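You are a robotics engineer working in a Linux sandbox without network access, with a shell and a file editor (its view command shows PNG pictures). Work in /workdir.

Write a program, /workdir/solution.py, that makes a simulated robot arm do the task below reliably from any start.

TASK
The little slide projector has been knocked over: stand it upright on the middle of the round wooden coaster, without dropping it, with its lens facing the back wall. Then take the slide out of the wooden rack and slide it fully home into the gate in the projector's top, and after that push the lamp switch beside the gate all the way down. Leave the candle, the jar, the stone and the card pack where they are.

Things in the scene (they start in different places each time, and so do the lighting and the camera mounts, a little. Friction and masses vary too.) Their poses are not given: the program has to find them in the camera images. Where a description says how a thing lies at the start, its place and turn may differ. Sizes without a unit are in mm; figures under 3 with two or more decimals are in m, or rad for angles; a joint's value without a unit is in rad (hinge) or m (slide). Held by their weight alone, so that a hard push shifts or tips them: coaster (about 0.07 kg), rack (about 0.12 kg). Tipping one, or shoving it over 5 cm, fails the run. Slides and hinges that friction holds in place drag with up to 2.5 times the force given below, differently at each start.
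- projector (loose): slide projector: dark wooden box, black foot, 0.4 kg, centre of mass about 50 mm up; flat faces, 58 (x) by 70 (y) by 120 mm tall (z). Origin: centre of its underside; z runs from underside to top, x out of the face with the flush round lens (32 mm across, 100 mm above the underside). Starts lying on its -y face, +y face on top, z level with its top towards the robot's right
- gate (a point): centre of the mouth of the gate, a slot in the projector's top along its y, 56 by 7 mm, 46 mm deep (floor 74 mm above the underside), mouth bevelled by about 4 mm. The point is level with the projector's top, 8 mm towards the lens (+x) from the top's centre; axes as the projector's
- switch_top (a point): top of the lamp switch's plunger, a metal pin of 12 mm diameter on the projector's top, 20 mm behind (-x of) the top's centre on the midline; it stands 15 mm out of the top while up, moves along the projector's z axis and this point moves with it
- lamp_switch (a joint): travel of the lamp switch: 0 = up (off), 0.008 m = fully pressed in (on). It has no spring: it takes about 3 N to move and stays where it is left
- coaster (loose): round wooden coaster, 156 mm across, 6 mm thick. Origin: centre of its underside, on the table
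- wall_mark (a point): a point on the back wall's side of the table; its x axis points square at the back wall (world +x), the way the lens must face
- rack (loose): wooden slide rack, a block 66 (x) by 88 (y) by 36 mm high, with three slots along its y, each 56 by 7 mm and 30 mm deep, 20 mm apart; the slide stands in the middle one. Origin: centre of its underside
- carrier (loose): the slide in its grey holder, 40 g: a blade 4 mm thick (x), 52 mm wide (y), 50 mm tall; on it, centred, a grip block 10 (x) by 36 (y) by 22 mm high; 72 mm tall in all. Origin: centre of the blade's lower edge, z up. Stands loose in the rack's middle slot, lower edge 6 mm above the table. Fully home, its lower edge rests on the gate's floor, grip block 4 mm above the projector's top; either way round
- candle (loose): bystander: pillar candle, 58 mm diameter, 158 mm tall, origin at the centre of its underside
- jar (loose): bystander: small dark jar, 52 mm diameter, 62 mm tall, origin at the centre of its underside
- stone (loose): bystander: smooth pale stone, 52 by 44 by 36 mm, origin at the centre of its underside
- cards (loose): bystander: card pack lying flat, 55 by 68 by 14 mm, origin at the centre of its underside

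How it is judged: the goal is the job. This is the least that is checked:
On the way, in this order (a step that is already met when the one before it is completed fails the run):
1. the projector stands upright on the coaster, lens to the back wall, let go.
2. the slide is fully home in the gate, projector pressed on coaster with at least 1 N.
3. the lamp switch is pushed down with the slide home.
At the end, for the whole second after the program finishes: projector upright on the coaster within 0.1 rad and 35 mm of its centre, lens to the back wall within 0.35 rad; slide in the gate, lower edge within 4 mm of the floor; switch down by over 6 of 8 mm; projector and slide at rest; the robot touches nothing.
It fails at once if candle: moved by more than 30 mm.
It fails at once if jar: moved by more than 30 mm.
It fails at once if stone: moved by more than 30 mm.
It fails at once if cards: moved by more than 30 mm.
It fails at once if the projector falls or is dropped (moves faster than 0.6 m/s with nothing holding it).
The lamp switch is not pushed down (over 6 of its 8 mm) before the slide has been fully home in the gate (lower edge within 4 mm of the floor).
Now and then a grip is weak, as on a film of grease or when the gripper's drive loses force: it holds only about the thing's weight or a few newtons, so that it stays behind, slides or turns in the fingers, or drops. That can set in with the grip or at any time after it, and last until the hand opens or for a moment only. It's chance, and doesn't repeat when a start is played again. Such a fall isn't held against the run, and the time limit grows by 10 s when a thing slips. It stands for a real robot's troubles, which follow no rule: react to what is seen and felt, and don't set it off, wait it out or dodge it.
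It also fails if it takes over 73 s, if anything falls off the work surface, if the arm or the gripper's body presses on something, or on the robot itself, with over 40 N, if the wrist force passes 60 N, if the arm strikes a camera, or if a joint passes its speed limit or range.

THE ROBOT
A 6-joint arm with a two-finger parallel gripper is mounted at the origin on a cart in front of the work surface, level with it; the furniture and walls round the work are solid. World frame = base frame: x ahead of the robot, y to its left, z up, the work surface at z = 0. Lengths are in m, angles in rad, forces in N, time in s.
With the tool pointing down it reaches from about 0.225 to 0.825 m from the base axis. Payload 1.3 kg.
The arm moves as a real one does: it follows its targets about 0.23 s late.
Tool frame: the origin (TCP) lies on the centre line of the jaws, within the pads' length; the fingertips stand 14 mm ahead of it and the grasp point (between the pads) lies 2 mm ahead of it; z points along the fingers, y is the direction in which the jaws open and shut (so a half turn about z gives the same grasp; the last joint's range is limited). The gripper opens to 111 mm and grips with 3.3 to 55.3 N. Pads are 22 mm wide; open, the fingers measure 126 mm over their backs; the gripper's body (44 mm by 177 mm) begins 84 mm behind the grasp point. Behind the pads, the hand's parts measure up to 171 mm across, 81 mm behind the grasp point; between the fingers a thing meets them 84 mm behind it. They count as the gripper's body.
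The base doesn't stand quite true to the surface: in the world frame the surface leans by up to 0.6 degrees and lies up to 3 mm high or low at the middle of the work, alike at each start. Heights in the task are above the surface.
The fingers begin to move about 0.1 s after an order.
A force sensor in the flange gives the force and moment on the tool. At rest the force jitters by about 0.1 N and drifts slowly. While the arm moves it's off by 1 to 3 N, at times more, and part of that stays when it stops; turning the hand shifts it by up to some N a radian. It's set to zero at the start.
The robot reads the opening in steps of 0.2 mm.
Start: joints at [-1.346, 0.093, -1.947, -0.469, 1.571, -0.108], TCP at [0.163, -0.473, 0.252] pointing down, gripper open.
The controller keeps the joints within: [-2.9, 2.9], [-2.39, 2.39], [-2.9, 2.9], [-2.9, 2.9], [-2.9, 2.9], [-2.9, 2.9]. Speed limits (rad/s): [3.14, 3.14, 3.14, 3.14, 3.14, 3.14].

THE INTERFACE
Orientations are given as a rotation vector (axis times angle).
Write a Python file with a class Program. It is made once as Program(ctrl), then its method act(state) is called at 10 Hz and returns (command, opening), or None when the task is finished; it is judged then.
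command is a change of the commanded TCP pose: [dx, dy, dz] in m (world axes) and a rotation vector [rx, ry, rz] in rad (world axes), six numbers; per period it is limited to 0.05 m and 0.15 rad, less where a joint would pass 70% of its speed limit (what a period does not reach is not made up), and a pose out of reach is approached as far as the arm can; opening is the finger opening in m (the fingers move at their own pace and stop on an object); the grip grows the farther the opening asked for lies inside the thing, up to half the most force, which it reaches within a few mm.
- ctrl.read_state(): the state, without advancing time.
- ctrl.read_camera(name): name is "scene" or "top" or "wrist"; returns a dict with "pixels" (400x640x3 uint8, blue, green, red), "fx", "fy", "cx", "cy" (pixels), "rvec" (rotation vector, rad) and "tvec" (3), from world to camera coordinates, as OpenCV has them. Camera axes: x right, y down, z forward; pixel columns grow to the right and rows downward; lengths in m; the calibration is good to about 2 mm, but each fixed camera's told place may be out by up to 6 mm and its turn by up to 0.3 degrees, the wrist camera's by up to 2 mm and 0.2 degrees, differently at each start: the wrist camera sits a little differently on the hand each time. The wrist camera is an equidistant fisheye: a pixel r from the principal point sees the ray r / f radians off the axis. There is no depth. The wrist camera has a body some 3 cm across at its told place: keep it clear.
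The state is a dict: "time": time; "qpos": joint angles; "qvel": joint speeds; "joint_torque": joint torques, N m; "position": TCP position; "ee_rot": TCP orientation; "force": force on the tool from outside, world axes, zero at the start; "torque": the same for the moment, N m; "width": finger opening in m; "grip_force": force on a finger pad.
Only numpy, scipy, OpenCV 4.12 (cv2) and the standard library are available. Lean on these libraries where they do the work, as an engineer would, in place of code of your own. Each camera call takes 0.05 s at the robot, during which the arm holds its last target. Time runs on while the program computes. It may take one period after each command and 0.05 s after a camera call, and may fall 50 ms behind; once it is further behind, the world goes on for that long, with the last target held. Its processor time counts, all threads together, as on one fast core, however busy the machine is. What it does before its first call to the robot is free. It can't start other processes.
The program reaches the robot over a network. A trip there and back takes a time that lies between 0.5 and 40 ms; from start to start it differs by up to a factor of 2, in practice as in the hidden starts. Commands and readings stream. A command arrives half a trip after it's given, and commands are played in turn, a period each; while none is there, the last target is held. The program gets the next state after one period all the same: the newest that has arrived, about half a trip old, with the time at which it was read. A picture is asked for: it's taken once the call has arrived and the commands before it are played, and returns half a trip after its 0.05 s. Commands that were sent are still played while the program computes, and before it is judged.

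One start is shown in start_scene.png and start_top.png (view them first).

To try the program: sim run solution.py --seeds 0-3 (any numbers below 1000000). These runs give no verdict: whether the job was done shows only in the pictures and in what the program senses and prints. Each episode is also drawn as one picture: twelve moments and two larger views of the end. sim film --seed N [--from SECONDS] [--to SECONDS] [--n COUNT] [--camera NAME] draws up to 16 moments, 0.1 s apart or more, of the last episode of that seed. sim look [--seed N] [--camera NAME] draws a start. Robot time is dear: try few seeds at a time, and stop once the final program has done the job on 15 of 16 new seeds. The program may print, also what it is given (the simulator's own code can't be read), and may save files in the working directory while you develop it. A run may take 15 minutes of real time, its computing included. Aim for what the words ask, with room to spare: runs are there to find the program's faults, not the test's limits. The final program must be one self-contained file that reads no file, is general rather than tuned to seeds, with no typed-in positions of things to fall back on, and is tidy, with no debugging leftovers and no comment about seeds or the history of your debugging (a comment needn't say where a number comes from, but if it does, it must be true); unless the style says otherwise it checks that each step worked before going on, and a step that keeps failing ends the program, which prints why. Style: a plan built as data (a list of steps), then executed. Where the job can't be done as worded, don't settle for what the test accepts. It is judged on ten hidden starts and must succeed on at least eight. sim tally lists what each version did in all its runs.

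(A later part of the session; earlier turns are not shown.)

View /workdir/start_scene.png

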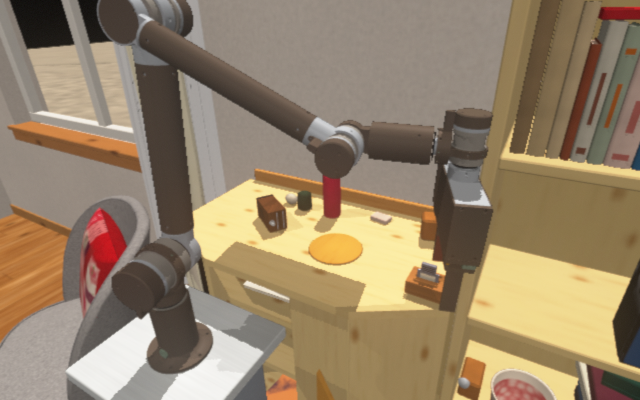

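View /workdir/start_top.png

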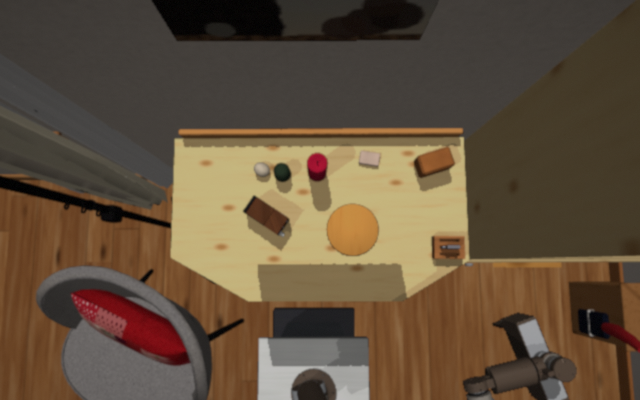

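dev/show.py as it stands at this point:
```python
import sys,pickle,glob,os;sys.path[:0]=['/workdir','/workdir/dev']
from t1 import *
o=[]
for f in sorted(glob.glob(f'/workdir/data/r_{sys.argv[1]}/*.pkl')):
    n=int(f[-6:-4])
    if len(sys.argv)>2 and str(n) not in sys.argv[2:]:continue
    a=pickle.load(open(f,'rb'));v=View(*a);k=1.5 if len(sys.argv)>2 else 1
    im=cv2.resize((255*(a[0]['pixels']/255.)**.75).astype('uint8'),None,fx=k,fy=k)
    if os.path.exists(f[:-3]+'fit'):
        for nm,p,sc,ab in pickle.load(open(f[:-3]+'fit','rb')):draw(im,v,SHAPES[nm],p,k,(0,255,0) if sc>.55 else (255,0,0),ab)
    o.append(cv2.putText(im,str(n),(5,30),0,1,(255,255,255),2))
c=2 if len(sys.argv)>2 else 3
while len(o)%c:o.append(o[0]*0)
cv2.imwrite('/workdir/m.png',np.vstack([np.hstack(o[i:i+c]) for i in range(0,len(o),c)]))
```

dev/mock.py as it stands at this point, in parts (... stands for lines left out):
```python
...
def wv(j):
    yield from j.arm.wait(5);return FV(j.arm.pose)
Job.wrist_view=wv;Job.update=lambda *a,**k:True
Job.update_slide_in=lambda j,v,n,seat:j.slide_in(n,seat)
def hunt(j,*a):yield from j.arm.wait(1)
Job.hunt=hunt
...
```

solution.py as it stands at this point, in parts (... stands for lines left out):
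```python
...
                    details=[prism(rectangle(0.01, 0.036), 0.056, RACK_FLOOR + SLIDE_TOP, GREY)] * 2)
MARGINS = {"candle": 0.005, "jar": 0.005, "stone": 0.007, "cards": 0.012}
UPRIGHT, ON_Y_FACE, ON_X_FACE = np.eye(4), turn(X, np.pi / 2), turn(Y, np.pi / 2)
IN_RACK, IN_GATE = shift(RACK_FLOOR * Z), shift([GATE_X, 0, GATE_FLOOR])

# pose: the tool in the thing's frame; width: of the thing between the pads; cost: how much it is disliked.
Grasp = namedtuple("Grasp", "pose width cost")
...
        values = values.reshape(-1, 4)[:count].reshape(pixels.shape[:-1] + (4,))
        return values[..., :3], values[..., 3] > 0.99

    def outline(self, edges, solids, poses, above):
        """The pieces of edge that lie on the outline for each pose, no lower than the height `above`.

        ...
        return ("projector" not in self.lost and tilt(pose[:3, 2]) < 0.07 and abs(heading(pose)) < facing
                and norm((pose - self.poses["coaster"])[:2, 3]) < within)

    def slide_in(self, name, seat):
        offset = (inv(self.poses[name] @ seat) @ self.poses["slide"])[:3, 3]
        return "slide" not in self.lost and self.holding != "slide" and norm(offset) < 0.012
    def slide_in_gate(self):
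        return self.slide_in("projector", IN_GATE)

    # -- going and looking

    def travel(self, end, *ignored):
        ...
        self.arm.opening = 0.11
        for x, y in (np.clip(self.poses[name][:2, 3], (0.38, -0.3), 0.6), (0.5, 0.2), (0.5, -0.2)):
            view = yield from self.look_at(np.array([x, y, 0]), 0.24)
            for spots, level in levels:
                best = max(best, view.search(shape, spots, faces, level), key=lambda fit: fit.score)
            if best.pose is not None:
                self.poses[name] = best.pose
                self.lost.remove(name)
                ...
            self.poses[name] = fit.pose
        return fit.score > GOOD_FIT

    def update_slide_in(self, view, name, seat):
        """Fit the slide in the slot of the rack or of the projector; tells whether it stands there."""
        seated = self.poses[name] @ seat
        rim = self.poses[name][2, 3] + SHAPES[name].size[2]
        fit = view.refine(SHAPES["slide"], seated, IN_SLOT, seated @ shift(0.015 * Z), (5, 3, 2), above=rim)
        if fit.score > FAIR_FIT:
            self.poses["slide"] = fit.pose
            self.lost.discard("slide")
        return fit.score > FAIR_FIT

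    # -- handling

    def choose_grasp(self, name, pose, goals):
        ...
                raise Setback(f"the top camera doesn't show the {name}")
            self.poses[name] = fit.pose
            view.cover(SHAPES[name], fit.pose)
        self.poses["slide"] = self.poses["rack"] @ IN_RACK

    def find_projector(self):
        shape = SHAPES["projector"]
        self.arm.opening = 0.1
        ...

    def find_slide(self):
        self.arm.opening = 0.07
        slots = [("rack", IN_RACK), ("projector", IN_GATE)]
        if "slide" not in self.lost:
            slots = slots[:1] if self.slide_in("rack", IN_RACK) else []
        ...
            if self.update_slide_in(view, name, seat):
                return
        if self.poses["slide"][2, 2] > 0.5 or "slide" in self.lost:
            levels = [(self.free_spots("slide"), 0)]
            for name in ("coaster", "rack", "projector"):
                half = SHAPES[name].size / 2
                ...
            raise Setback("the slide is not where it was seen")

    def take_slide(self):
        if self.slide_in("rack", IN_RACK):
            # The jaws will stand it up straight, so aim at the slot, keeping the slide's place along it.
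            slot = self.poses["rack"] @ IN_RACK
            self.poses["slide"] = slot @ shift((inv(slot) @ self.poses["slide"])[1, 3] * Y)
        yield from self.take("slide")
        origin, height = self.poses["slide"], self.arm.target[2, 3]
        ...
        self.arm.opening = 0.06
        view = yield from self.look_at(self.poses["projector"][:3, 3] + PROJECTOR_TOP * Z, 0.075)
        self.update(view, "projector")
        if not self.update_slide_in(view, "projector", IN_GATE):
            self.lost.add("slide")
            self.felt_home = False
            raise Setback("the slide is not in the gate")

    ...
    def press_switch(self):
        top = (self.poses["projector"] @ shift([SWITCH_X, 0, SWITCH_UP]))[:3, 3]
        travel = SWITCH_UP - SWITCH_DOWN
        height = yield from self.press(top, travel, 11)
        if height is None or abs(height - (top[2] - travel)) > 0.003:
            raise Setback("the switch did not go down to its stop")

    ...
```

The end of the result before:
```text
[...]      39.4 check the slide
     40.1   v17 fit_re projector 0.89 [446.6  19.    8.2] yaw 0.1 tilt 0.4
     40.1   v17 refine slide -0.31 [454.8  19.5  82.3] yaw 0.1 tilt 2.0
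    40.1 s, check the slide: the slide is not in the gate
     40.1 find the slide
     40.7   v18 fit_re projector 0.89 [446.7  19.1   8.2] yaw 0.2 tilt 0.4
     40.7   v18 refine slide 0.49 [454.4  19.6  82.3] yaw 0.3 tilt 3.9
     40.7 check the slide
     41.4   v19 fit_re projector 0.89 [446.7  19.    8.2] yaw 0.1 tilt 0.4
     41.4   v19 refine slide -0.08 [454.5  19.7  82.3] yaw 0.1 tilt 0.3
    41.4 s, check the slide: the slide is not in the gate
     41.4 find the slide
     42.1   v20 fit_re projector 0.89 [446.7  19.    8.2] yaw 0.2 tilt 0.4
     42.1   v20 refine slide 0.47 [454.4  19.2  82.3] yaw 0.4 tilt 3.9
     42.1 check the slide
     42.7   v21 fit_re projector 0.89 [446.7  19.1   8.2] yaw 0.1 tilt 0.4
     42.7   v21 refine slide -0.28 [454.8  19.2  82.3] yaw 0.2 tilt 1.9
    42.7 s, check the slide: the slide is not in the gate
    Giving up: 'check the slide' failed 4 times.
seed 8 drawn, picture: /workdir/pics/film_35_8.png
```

```bash
cd /workdir; python3 dev/show.py 465ef 7 9 11 14;  sim film --seed 8 --from 19 --to 20.2 --n 8 --camera scene
```

View /workdir/m.png

```text
picture: /workdir/pics/part_4_8.png
```

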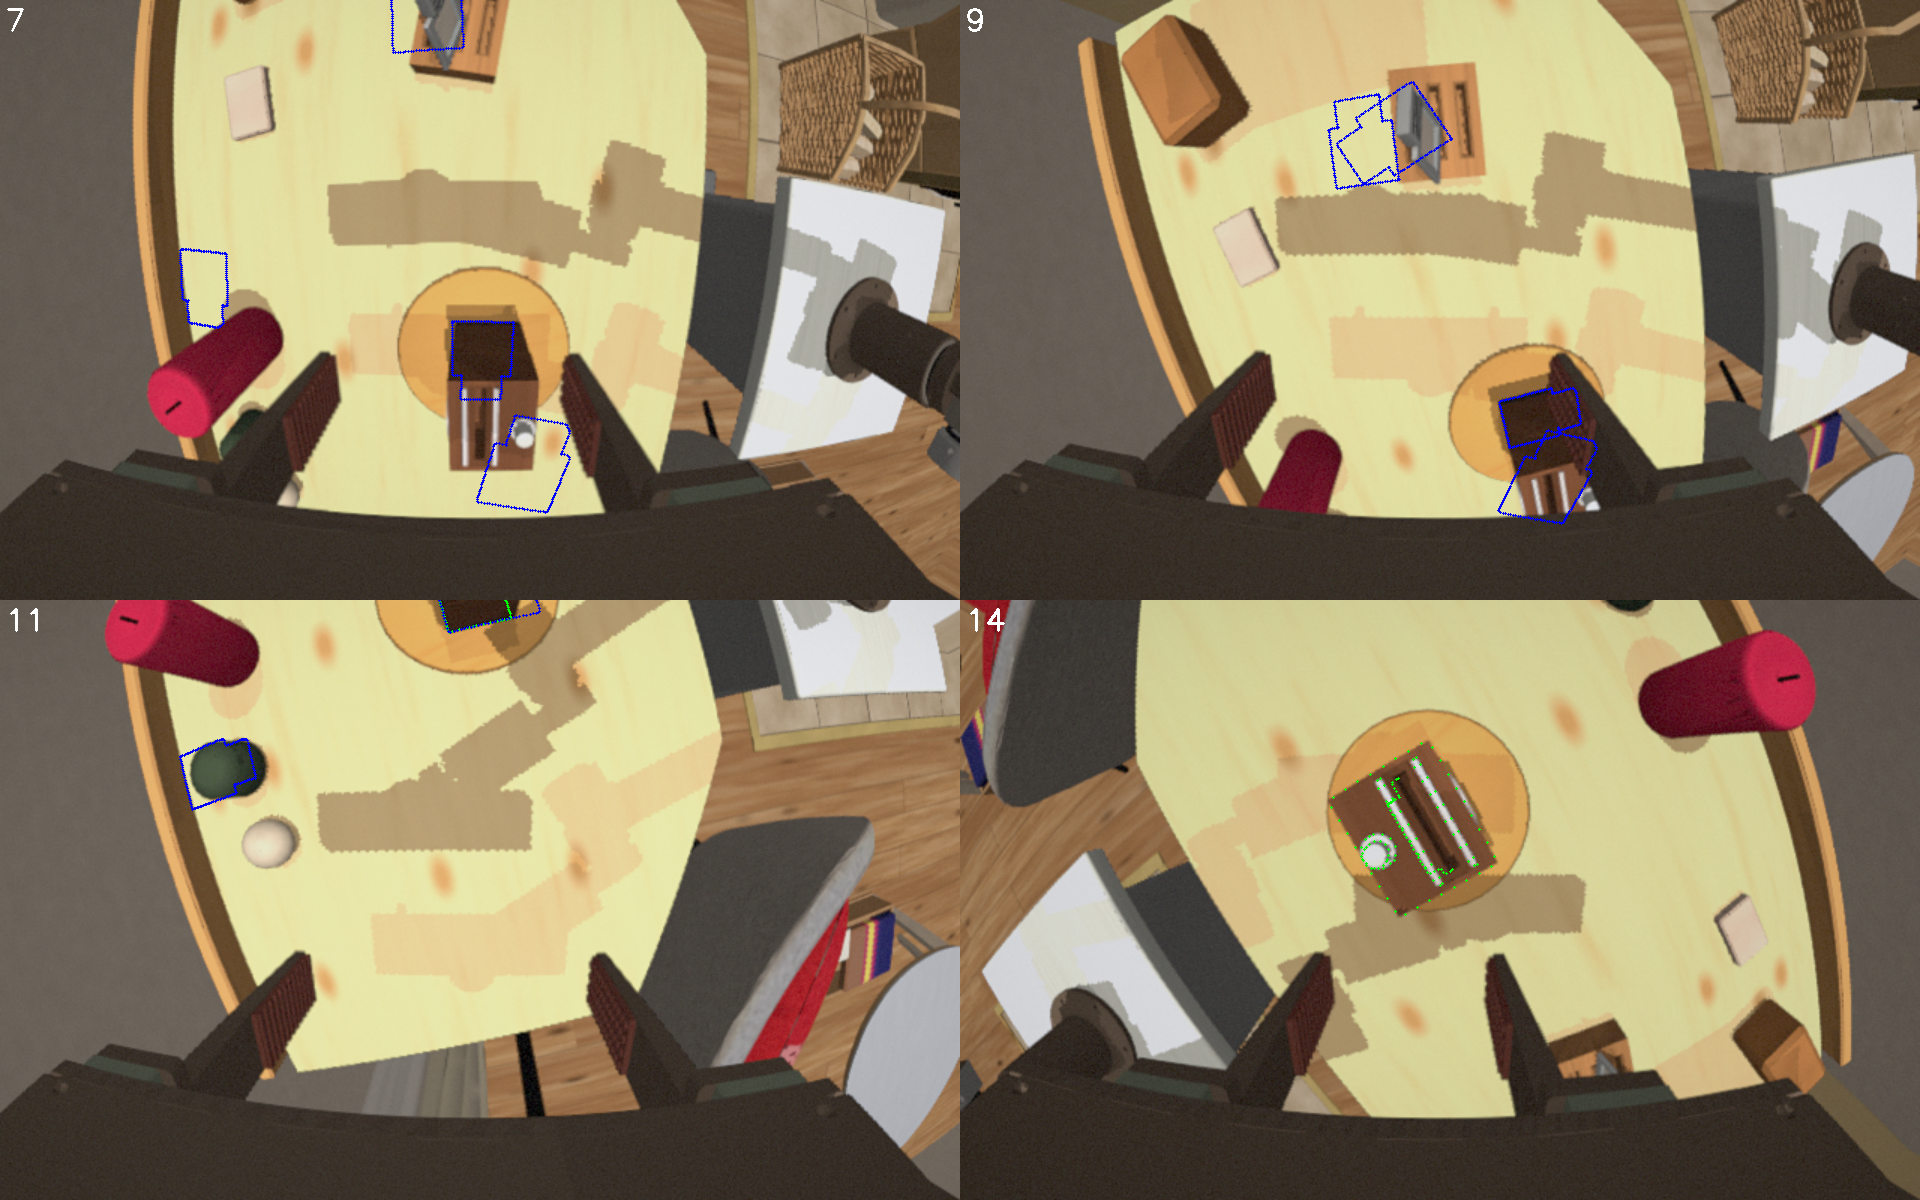

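```bash
cd /workdir; python3 - <<'E'
s=open('solution.py').read()
def rep(a,b):
    global s
    assert s.count(a)==1,(s.count(a),a); s=s.replace(a,b)
def between(a,b,new):
    global s
    i=s.index(a);j=s.index(b,i);s=s[:i]+new+s[j:]
rep('''    def outline(self''','''    def shows_slide(self, pose):
        """Whether there is grey, not wood, where the grip block of a slide in this pose would be."""
        colour, seen = self.sample(self.project(moved(pose, grid((0,), (-0.012, 0, 0.012), (0.068,)))))
        return seen.any() and np.median(colour[seen] @ (1, 0, -1)) > -0.25

    def outline(self''')
between("            for spots, level in levels:","            if best.pose is not None",'''            for bystander in MARGINS:
                view.cover(SHAPES[bystander], self.poses[bystander])
            for spots, level in levels:
                fit = view.search(shape, spots, faces, level)
                if fit.score > best.score and (name != "slide" or view.shows_slide(fit.pose)):
                    best = fit
''')
rep('''        if fit.score > FAIR_FIT:
            self.poses["slide"] = fit.pose
            self.lost.discard("slide")
        return fit.score > FAIR_FIT''','''        there = fit.score > FAIR_FIT and view.shows_slide(fit.pose)
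        if there:
            self.poses["slide"] = fit.pose
            self.lost.discard("slide")
        return there''')
rep('''IN_RACK, IN_GATE = shift(RACK_FLOOR * Z), shift([GATE_X, 0, GATE_FLOOR])
''','''# Where the slide can stand, in the frame of the thing that has the slot.
IN_GATE = shift([GATE_X, 0, GATE_FLOOR])
SLOTS = {"rack": [shift([x, 0, RACK_FLOOR]) for x in (0, -0.02, 0.02)], "projector": [IN_GATE]}
''')
rep('self.poses["rack"] @ IN_RACK\n\n','self.poses["rack"] @ SLOTS["rack"][0]\n\n')
between("    def slide_in(self","    # -- going and looking",'''    def slot_of_slide(self, name):
        """The pose of the slot of the rack or of the projector in which the slide stands, or None."""
        for slot in self.poses[name] @ SLOTS[name]:
            if "slide" not in (self.holding, *self.lost) and norm((slot - self.poses["slide"])[:3, 3]) < 0.008:
                return slot
        return None

    def slide_in_gate(self):
        return self.slot_of_slide("projector") is not None

''')
between("    def update_slide_in","    # -- handling",'''    def update_slide_in(self, view, name):
        """Fit the slide in a slot of the rack or of the projector; tells whether it stands in one."""
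        rim = self.poses[name][2, 3] + SHAPES[name].size[2]
        for slot in self.poses[name] @ SLOTS[name]:
            fit = view.refine(SHAPES["slide"], slot, IN_SLOT, slot @ shift(0.015 * Z), (5, 3, 2), above=rim)
            if fit.score > FAIR_FIT and view.shows_slide(fit.pose):
                self.poses["slide"] = fit.pose
                self.lost.discard("slide")
                return True
        self.lost.add("slide")
        return False

''')
between('''        slots = [("rack", IN_RACK)''','''            levels = [(self.free_spots("slide")''','''        for name in SLOTS:
            lost_nearby = "slide" in self.lost and norm((self.poses[name] - self.poses["slide"])[:2, 3]) < 0.09
            if lost_nearby or self.slot_of_slide(name) is not None:
                top = (self.poses[name] @ SLOTS[name][0])[:3, 3] + SLIDE_TOP * Z
                view = yield from self.look_at(top, 0.06, None if lost_nearby else self.likely_pick("slide"))
                self.update(view, name)
                if self.update_slide_in(view, name):
                    return
        if "slide" in self.lost:
''')
rep('''        if self.slide_in("rack", IN_RACK):
            # The jaws will stand it up straight, so aim at the slot, keeping the slide's place along it.
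            slot = self.poses["rack"] @ IN_RACK
''','''        slot = self.slot_of_slide("rack")
        if slot is not None:
            # The jaws will stand it up straight, so aim at the slot, keeping the slide's place along it.
''')
rep('''self.update_slide_in(view, "projector", IN_GATE):
            self.lost.add("slide")
''','''self.update_slide_in(view, "projector"):
''')
rep('''self.press(top, travel, 11)
        if height is None or abs(height - (top[2] - travel)) > 0.003:''','''self.press(top, travel, 12.5)
        if height is None or not -0.003 < height - (top[2] - travel) < 0.0012:''')
open('solution.py','w').write(s)
m=open('dev/mock.py').read().replace("IN_RACK","SLOTS['rack'][0]").replace("lambda j,v,n,seat:j.slide_in(n,seat)","lambda j,v,n:j.slot_of_slide(n) is not None").replace("11:st","12.5:st");open('dev/mock.py','w').write(m)
E
export OMP_NUM_THREADS=1; python3 dev/mock.py 16 40; python3 - <<'E'
import sys,pickle,glob;sys.path.insert(0,'/workdir')
from solution import *
r={}
for f in sorted(glob.glob('/workdir/data/r_*/*.fit')):
    v=View(*pickle.load(open(f[:-3]+'pkl','rb')))
    for nm,p,sc,ab in pickle.load(open(f,'rb')):
        if nm=='slide' and ab>0:
            c,seen=v.sample(v.project(moved(p,grid((0,),(-.012,0,.012),(.068,)))))
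            r.setdefault('465ef' in f and ab>.1,[]).append(round(float(np.median(c@(1,0,-1))),2))
print({k:sorted(v) for k,v in r.items()})
E
sed -n '/^class Job/,$p' solution.py
```

```text
ok 1.0 times [27.6  29.35 34.45 38.61 39.2 ]
{False: [-0.08, -0.08, -0.07, -0.07, -0.07, -0.06, -0.06, -0.06, -0.05, -0.05, -0.05, -0.04, -0.04, -0.04, -0.04, -0.04, -0.04, -0.04, -0.01, -0.01, -0.01, 0.0, 0.01, 0.01, 0.01, 0.01, 0.01, 0.03, 0.03, 0.03, 0.03, 0.03, 0.03, 0.04, 0.04, 0.04, 0.06, 0.06, 0.06, 0.07, 0.07, 0.08, 0.08], np.True_: [-1.05, -1.01, -1.0, -1.0, -1.0, -0.99, -0.98, -0.97, -0.96]}
class Job:
    """What is known of the scene, and the steps that change it."""

    def __init__(self, ctrl):
        self.ctrl, self.arm = ctrl, Arm()
        self.poses = {}          # last known pose of each thing
        self.lost = set()        # things that have moved unseen since
        self.holding = None      # name of the thing in the hand
        self.in_hand = None      # its pose in the tool frame
        self.goal = None         # where it is to go
        self.felt_home = False
        self.top_camera_checked = False

    # -- what is known

    def obstacles(self, *ignored):
        return [FLOOR] + FURNITURE + [
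            SHAPES[name].obstacle(pose, MARGINS.get(name, 0.0))
            for name, pose in self.poses.items() if name not in (*ignored, *self.lost, self.holding)]

    def free_spots(self, *ignored, room=0.0):
        points = np.c_[DESK_SPOTS, np.zeros(len(DESK_SPOTS))]
        return DESK_SPOTS[distances(points, self.obstacles(*ignored)[1:]).min(1) > room]

    def spheres(self):
        load = moved(self.in_hand, SHAPES[self.holding].hull) if self.holding else NO_LOAD
        return hand_spheres(self.arm.held_width or max(self.arm.opening, self.arm.state["width"]), load)

    def on_coaster(self, yaw=0.0):
        return SHAPES["projector"].resting(*self.poses["coaster"][:2, 3], yaw, level=COASTER_TOP)

    def projector_laid_down(self, pose):
        """The resting pose, on the coaster or the desk, that is nearest to a pose of the projector."""
        shape = SHAPES["projector"]
        over_coaster = norm((shape.middle(pose) - self.poses["coaster"][:3, 3])[:2]) < SHAPES["coaster"].size[0] / 2
        return shape.laid_down(pose, COASTER_TOP * over_coaster)

    def projector_stands(self, within=0.015, facing=0.12):
        pose = self.poses["projector"]
        return ("projector" not in self.lost and tilt(pose[:3, 2]) < 0.07 and abs(heading(pose)) < facing
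                and norm((pose - self.poses["coaster"])[:2, 3]) < within)

    def slot_of_slide(self, name):
        """The pose of the slot of the rack or of the projector in which the slide stands, or None."""
        for slot in self.poses[name] @ SLOTS[name]:
            if "slide" not in (self.holding, *self.lost) and norm((slot - self.poses["slide"])[:3, 3]) < 0.008:
                return slot
        return None

    def slide_in_gate(self):
        return self.slot_of_slide("projector") is not None

    # -- going and looking

    def travel(self, end, *ignored):
        shape = choose_route(self.arm.target, end, self.spheres(), self.obstacles(*ignored))
        if not shape:
            raise Setback("there is no clear route")
        yield from self.arm.move(end, shape, speed=0.3 if self.holding else 0.45)

    def travel_to_best(self, poses, costs, purpose):
        """Go to the cheapest of the poses to which there is a route, and return it."""
        for index in np.argsort(costs)[:min(np.isfinite(costs).sum(), 12)]:
            shape = choose_route(self.arm.target, poses[index], self.spheres(), self.obstacles())
            if shape:
                yield from self.arm.move(poses[index], shape)
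                return poses[index]
        raise Setback(f"there is no room to {purpose}")

    def wrist_view(self):
        yield from self.arm.settle(0.003)
        shot = self.ctrl.read_camera("wrist")
        state = self.ctrl.read_state()
        return View(shot, shift(state["position"]) @ spin(state["ee_rot"]), state["width"])

    def look_at(self, point, height=0.08, then=None):
        """Take a picture from above a point, from a pose that is on the way to the tool pose `then`."""
        point = np.clip(point, (0.3, -0.4, 0), (0.66, 0.38, 1))
        yaw, extra = grid(np.arange(24) * np.pi / 12, (0, 0.04, 0.08, 0.12)).T
        poses = shift(point + np.outer(height + extra, Z)) @ turn(Z, yaw) @ POINTING_DOWN @ shift(-0.05 * X)
        costs = crowding(poses, self.spheres(), self.obstacles()) + effort(self.arm.target, poses) + 8 * extra
        if then is not None:
            costs += 1.3 * effort(poses, then)
        yield from self.travel_to_best(poses, costs, "look")
        return (yield from self.wrist_view())

    def hunt(self, name, faces, levels):
        """Find a thing that has got away: look from high up where it was, then over both halves of the desk."""
        shape, best = SHAPES[name], Fit(None, SURE_FIT)
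        self.lost.add(name)
        self.arm.opening = 0.11
        for x, y in (np.clip(self.poses[name][:2, 3], (0.38, -0.3), 0.6), (0.5, 0.2), (0.5, -0.2)):
            view = yield from self.look_at(np.array([x, y, 0]), 0.24)
            for bystander in MARGINS:
                view.cover(SHAPES[bystander], self.poses[bystander])
            for spots, level in levels:
                fit = view.search(shape, spots, faces, level)
                if fit.score > best.score and (name != "slide" or view.shows_slide(fit.pose)):
                    best = fit
            if best.pose is not None:
                self.poses[name] = best.pose
                self.lost.remove(name)
                return
        raise Setback(f"the {name} is nowhere to be seen")

    def update(self, view, name, any_way=False):
        """Fit a thing near its last known pose; tells whether it is still there."""
        fit = (view.fit_any_way if any_way else view.fit_resting)(SHAPES[name], self.poses[name])
        if fit.score > GOOD_FIT:
            self.poses[name] = fit.pose
        return fit.score > GOOD_FIT

    def update_slide_in(self, view, name):
        """Fit the slide in a slot of the rack or of the projector; tells whether it stands in one."""
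        rim = self.poses[name][2, 3] + SHAPES[name].size[2]
        for slot in self.poses[name] @ SLOTS[name]:
            fit = view.refine(SHAPES["slide"], slot, IN_SLOT, slot @ shift(0.015 * Z), (5, 3, 2), above=rim)
            if fit.score > FAIR_FIT and view.shows_slide(fit.pose):
                self.poses["slide"] = fit.pose
                self.lost.discard("slide")
                return True
        self.lost.add("slide")
        return False

    # -- handling

    def choose_grasp(self, name, pose, goals):
        """The Transfer, to one of the goals, that leaves the hand most room at both ends; else one of infinite cost."""
        grasps = GRASPS[name]
        holds, best = np.array([grasp.pose for grasp in grasps]), Transfer(np.inf, None, None)
        spheres = hand_spheres(0.088 if name == "projector" else 0.055, NO_LOAD)

        def cost_at(tools, obstacles):
            slants = tilt(-tools[:, :3, 2])
            costs, usable = np.full(len(tools), np.inf), slants < (1.35 if name == "projector" else 1.07)
            if usable.any():
                costs[usable] = slants[usable] ** 2 + np.maximum(
                    *(crowding(raised(tools[usable], height), spheres, obstacles) for height in (0, 0.07)))
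            return costs

        picks = pose @ holds
        pick_costs = (cost_at(picks, self.obstacles(name)) + [grasp.cost for grasp in grasps]
                      + 0.5 * effort(self.arm.target, picks))
        for goal, goal_cost in goals:
            usable = np.flatnonzero(goal_cost + pick_costs < best.cost)
            if len(usable):
                places = goal @ holds[usable]
                around = self.obstacles(name, "projector") if goal[2, 2] > 0.9 else self.obstacles(name)
                costs = goal_cost + pick_costs[usable] + 0.5 * effort(picks[usable], places) + cost_at(places, around)
                if costs.min() < best.cost:
                    best = Transfer(costs.min(), grasps[usable[costs.argmin()]], goal)
        return best

    def upright_goals(self, name):
        """Where a thing should go, as (pose, cost); the projector may also stop over facing another way."""
        if name == "slide":
            return [(self.poses["projector"] @ IN_GATE @ turn(Z, yaw), 0) for yaw in (0, np.pi)]
        return [(self.on_coaster(yaw), 7 * (yaw != 0) + 0.6 * abs(yaw))
                for yaw in np.radians([0, 30, -30, 60, -60, 90, -90, 180])]

    def plan_transfer(self, name):
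        """Take a thing upright to its place or, if the hand has no room for that, lay it down where it has."""
        pose, goals = self.poses[name], self.upright_goals(name)
        direct = self.choose_grasp(name, pose, goals)
        if direct.cost < 18:
            return direct
        spots = self.free_spots(name, room=0.075)
        spots = spots[(spots[:, 0] > 0.39) & (abs(spots[:, 1]) < 0.32)]
        faces = [ON_Y_FACE] if name == "projector" else turn(Z, np.radians([0, 90, -90])) @ ON_X_FACE
        faces = [*faces, *(faces @ turn(Z, np.pi))]
        stopovers = [SHAPES[name].resting(*spot, face=face) for spot in spots[::len(spots) // 5 + 1] for face in faces]
        onward = [(stopover, 4 + self.choose_grasp(name, stopover, goals[:3]).cost) for stopover in stopovers]
        return min(direct, self.choose_grasp(name, pose, onward), key=lambda transfer: transfer.cost)

    def likely_pick(self, name):
        """The tool pose in which a thing will probably be taken, if that is easily told."""
        grasp = self.choose_grasp(name, self.poses[name], self.upright_goals(name)).grasp
        return grasp and self.poses[name] @ grasp.pose

    def clear_of(self, name, tool):
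        """How far the tool must rise for the fingers to pass over a thing."""
        top = moved(self.poses[name], SHAPES[name].hull)[:, 2].max()
        return top + (0.045 if name == "projector" else 0.032) - tool[2, 3]

    def take(self, name):
        _, grasp, self.goal = self.plan_transfer(name)
        if grasp is None:
            raise Setback(f"there is no room to grasp the {name}")
        pick = self.poses[name] @ grasp.pose
        height = pick[2, 3]
        self.arm.opening = grasp.width + 0.03
        yield from self.travel(raised(pick, self.clear_of(name, pick)))
        if name == "slide" and tilt(self.poses[name][:3, 2]) > 1:
            # It lies flat and is thin: feel for what it lies on, and close just above that.
            yield from self.arm.graze(height)
        elif (yield from self.arm.descend([(height + 0.012, 0.1), (height, 0.06)], 8)):
            raise Setback(f"a finger landed on something beside the {name}")
        yield from self.arm.set_fingers(max(grasp.width - 0.015, 0))
        if abs(self.arm.state["width"] - grasp.width) > 0.003:
            self.lost.add(name)
            raise Setback(f"the fingers closed to {self.arm.state['width'] * 1000:.0f} mm, not on the {name}")
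        short = (inv(self.arm.pose) @ pick)[:3, 3] * (1, 0, 1)
        self.holding, self.in_hand = name, shift(short) @ inv(grasp.pose)
        self.arm.held_width = grasp.width

    def let_go(self, gap):
        name, self.holding = self.holding, None
        self.poses[name] = self.arm.pose @ self.in_hand
        yield from self.arm.set_fingers(self.arm.state["width"] + gap)
        yield from self.arm.rise(max(self.clear_of(name, self.arm.target), 0.02), speed=0.2)

    def regauge(self, view):
        """See how the held thing sits in the fingers; returns how far its corners are from where they were thought."""
        shape, before = SHAPES[self.holding], self.in_hand
        fit = view.fit_in_hand(shape, view.tool @ before)
        if fit.score > GOOD_FIT:
            self.in_hand = seen = inv(view.tool) @ fit.pose
            if norm(rotvec_between(seen, before)) < 0.04:    # no more than the camera's noise
                self.in_hand = frame(before[:3, :3], seen[:3, 3] + (seen - before)[:3, :3] @ shape.centre / 2)
        return norm(moved(self.in_hand, shape.hull) - moved(before, shape.hull), axis=1).max()

    def grip_is_weak(self, tolerance):
        view = yield from self.wrist_view()
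        return self.regauge(view) > tolerance or self.arm.state["grip_force"] < FIRM_GRIP

    def set_down(self, goal):
        """Lower the projector into a pose, making up for any slip in the fingers, and let go once it is borne."""
        for _ in range(3):
            hover = raised(goal @ inv(self.in_hand), 0.02)
            if np.isinf(crowding(hover[None], self.spheres(), self.obstacles())[0]):
                goal = self.projector_laid_down(self.arm.pose @ self.in_hand)
                hover = raised(goal @ inv(self.in_hand), 0.02)
            yield from self.travel(hover, "coaster")
            if self.regauge((yield from self.wrist_view())) < 0.004:
                break
        height = (goal @ inv(self.in_hand))[2, 3]
        yield from self.arm.descend([(height + 0.005, 0.04), (height - 0.012, 0.012)], 3)
        yield from self.let_go(0.025)
        self.poses["projector"] = self.projector_laid_down(self.poses["projector"])

    def press(self, point, travel, force):
        """Push down on a point with closed fingertips; returns the height at which they met `force`, if any."""
        self.arm.opening = 0.0
        offsets = np.radians([0, 20, -20, 45, -45, 90])
        yaw = heading(self.poses["projector"]) + np.r_[offsets, offsets + np.pi]
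        poses = shift(point + FINGERTIP * Z) @ turn(Z, yaw) @ POINTING_DOWN
        costs = (crowding(poses, hand_spheres(0, NO_LOAD), self.obstacles("projector", "slide"))
                 + effort(self.arm.target, poses) + abs(np.r_[offsets, offsets]))
        height, above = poses[0, 2, 3], max(self.clear_of("slide", poses[0]), 0.015)
        yield from self.travel_to_best(raised(poses, above), costs, "press")
        yield from self.arm.set_fingers(0.0)
        contact = yield from self.arm.descend([(height + 0.004, 0.05), (height - travel - 0.012, 0.012)], force)
        yield from self.arm.rise(above + travel)
        return contact and contact - FINGERTIP

    def back_off(self):
        """After a setback: keep what is still held, and get the hand clear."""
        if self.holding and not self.arm.held_width:
            self.poses[self.holding] = self.arm.pose @ self.in_hand
            self.lost.add(self.holding)
            self.holding = None
        if self.holding:
            yield from self.arm.rise(0.02)
        elif self.arm.target[2, 3] < 0.2 and (self.lost or self.arm.target[2, 3] < 0.1):
            yield from self.arm.set_fingers(min(self.arm.state["width"] + 0.02, 0.11))
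            yield from self.arm.rise(0.21 - self.arm.target[2, 3])

    # -- the steps

    def survey(self):
        view = View(self.ctrl.read_camera("top"))
        self.poses.clear()
        for name in ("candle", "coaster", "projector", "rack", "jar", "cards", "stone"):
            fit = view.search(LOADED_RACK if name == "rack" else SHAPES[name], self.free_spots(room=0.015),
                              [ON_Y_FACE if name == "projector" else UPRIGHT])
            if fit.score < FAIR_FIT:
                yield from self.arm.wait(1)
                raise Setback(f"the top camera doesn't show the {name}")
            self.poses[name] = fit.pose
            view.cover(SHAPES[name], fit.pose)
        self.poses["slide"] = self.poses["rack"] @ SLOTS["rack"][0]

    def find_projector(self):
        shape = SHAPES["projector"]
        self.arm.opening = 0.1
        for _ in range(2):
            if "projector" in self.lost:
                self.top_camera_checked = True
                yield from self.hunt("projector", (UPRIGHT, ON_Y_FACE, ON_X_FACE), [(self.free_spots("coaster"), 0)])
            pose = self.poses["projector"] = self.projector_laid_down(self.poses["projector"])
            then = self.likely_pick("slide" if self.projector_stands(0.03, 0.3) else "projector")
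            # If it lies, look from beyond its top, where the gate and the switch show which way round it is.
            view = yield from self.look_at(shape.middle(pose) + 0.1 * pose[:3, 2] * (1, 1, 0), 0.13, then)
            if self.update(view, "projector", any_way=True):
                break
            self.lost.add("projector")
        else:
            raise Setback("the projector is not where it was seen")
        if not self.top_camera_checked:
            # The top camera's error is much the same all over the desk.
            error = shift((shape.middle(self.poses["projector"]) - shape.middle(pose)) * (1, 1, 0))
            self.poses.update({name: error @ known for name, known in self.poses.items() if name != "projector"})
            self.top_camera_checked = True
        if norm((self.poses["coaster"] - pose)[:2, 3]) < 0.15:
            self.update(view, "coaster")

    def take_projector(self):
        yield from self.take("projector")
        yield from self.arm.rise(max(0.095 - self.arm.target[2, 3], 0.02), speed=0.12)
        if (yield from self.grip_is_weak(0.011)):
            yield from self.set_down(self.projector_laid_down(self.arm.pose @ self.in_hand))
            raise Setback("the grip gave, so the projector was put down")

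    def stand_projector(self):
        yield from self.set_down(self.goal)

    def check_projector(self):
        yield from self.find_projector()
        if not self.projector_stands():
            raise Setback("the projector does not yet stand on the coaster's middle, facing the wall")

    def find_slide(self):
        self.arm.opening = 0.07
        for name in SLOTS:
            lost_nearby = "slide" in self.lost and norm((self.poses[name] - self.poses["slide"])[:2, 3]) < 0.09
            if lost_nearby or self.slot_of_slide(name) is not None:
                top = (self.poses[name] @ SLOTS[name][0])[:3, 3] + SLIDE_TOP * Z
                view = yield from self.look_at(top, 0.06, None if lost_nearby else self.likely_pick("slide"))
                self.update(view, name)
                if self.update_slide_in(view, name):
                    return
        if "slide" in self.lost:
            levels = [(self.free_spots("slide"), 0)]
            for name in ("coaster", "rack", "projector"):
                half = SHAPES[name].size / 2
                spots = moved(self.poses[name], grid(*(np.arange(-h, h, 0.01) for h in half[:2]), (0,)))[:, :2]
                levels.append((spots, (inv(SURFACE) @ self.poses[name])[2, 3] + 2 * half[2]))
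            yield from self.hunt("slide", [ON_X_FACE], levels)
        middle = SHAPES["slide"].middle(self.poses["slide"])
        view = yield from self.look_at(middle, 0.08, self.likely_pick("slide"))
        if not self.update(view, "slide", any_way=True):
            self.lost.add("slide")
            raise Setback("the slide is not where it was seen")

    def take_slide(self):
        slot = self.slot_of_slide("rack")
        if slot is not None:
            # The jaws will stand it up straight, so aim at the slot, keeping the slide's place along it.
            self.poses["slide"] = slot @ shift((inv(slot) @ self.poses["slide"])[1, 3] * Y)
        yield from self.take("slide")
        origin, height = self.poses["slide"], self.arm.target[2, 3]
        yield from self.arm.rise(0.036, speed=0.12)
        if (yield from self.grip_is_weak(0.007)):
            yield from self.arm.descend([(height + 0.002, 0.04)], 3)
            yield from self.let_go(0.015)
            self.poses["slide"] = origin
            raise Setback("the grip gave, so the slide was put back")
        yield from self.arm.rise(0.02)

    def lay_slide_down(self):
        hover = raised(self.goal @ inv(self.in_hand), 0.02)
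        yield from self.travel(hover)
        yield from self.arm.graze(hover[2, 3] - 0.02)
        yield from self.let_go(0.02)
        raise Setback("the slide had to be laid down, to be taken from another side")

    def insert_slide(self):
        def tool_at_home():
            gate = self.poses["projector"] @ IN_GATE
            return gate @ turn(Z, np.pi * (gate[:3, 0] @ self.goal[:3, 0] < 0)) @ inv(self.in_hand)

        depth = PROJECTOR_TOP - GATE_FLOOR
        yield from self.travel(raised(tool_at_home(), depth + 0.025))
        # Slide and gate are measured in one picture, so the camera's mounting error drops out.
        view = yield from self.wrist_view()
        self.regauge(view)
        view.cover(SHAPES["slide"], view.tool @ self.in_hand)
        self.update(view, "projector")
        yield from self.arm.move(raised(tool_at_home(), depth + 0.008), speed=0.06)
        home = tool_at_home()[2, 3]
        contact = yield from self.arm.descend([(home + depth - 0.008, 0.015), (home + 0.006, 0.05),
                                               (home - 0.007, 0.012)], 5)
        if contact and contact > home + depth / 2:
            yield from self.arm.rise(0.015)
            raise Setback("the slide caught on the gate's rim")
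        self.felt_home = bool(contact) and abs(contact - home) < 0.003
        yield from self.let_go(0.008)

    def check_slide(self):
        self.arm.opening = 0.06
        view = yield from self.look_at(self.poses["projector"][:3, 3] + PROJECTOR_TOP * Z, 0.075)
        self.update(view, "projector")
        if not self.update_slide_in(view, "projector"):
            self.felt_home = False
            raise Setback("the slide is not in the gate")

    def push_slide_home(self):
        top = (self.poses["projector"] @ IN_GATE @ shift(SLIDE_TOP * Z))[:3, 3]
        height = yield from self.press(top + 0.006 * Z, 0.004, 7)
        if height is None or abs(height - top[2]) > 0.003:
            raise Setback("the slide does not go down to the gate's floor")
        self.felt_home = True

    def press_switch(self):
        top = (self.poses["projector"] @ shift([SWITCH_X, 0, SWITCH_UP]))[:3, 3]
        travel = SWITCH_UP - SWITCH_DOWN
        height = yield from self.press(top, travel, 12.5)
        if height is None or not -0.003 < height - (top[2] - travel) < 0.0012:
            raise Setback("the switch did not go down to its stop")

    def check_result(self):
        yield from self.check_slide()
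        if not self.projector_stands(0.025, 0.25):
            raise Setback("the projector has shifted on the coaster")


# action: what to do; retry: the action to go back to after a setback; done: true if the step is not needed.
Step = namedtuple("Step", "name action retry done", defaults=[lambda job: False])

PLAN = [
    Step("survey the desk", Job.survey, Job.survey),
    Step("find the projector", Job.find_projector, Job.find_projector),
    Step("take the projector", Job.take_projector, Job.find_projector,
         lambda job: job.holding or job.projector_stands()),
    Step("stand the projector", Job.stand_projector, Job.find_projector, lambda job: not job.holding),
    Step("check the projector", Job.check_projector, Job.take_projector),
    Step("find the slide", Job.find_slide, Job.find_slide),
    Step("take the slide", Job.take_slide, Job.find_slide, lambda job: job.holding or job.slide_in_gate()),
    Step("lay the slide down where it can be reached", Job.lay_slide_down, Job.find_slide,
         lambda job: not job.holding or job.goal[2, 2] > 0.9),
    Step("insert the slide", Job.insert_slide, Job.find_slide, Job.slide_in_gate),
    Step("check the slide", Job.check_slide, Job.find_slide),
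    Step("push the slide home", Job.push_slide_home, Job.check_slide, lambda job: job.felt_home),
    Step("press the switch", Job.press_switch, Job.check_slide),
    Step("check the result", Job.check_result, Job.check_result),
]
MOST_FAILURES = 4


class Program:
    def __init__(self, ctrl):
        self.job = Job(ctrl)
        self.commands = self.execute(PLAN)

    def act(self, state):
        self.job.arm.update(state)
        return next(self.commands, None)

    def execute(self, plan):
        job, actions = self.job, [step.action for step in plan]
        index, failures, upset = 0, Counter(), False
        while index < len(plan):
            step = plan[index]
            try:
                if upset:
                    upset = False
                    yield from job.back_off()
                if not step.done(job):
                    yield from step.action(job)
                index += 1
            except Setback as reason:
                print(f"{job.arm.state['time']:.1f} s, {step.name}: {reason}")
                failures[index] += 1
                if failures[index] == MOST_FAILURES:
                    print(f"Giving up: '{step.name}' failed {MOST_FAILURES} times.")
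                    return
                upset = True
                if not job.arm.held_width:
                    index = actions.index(step.retry)
        print(f"Done after {job.arm.state['time']:.1f} s.")
```

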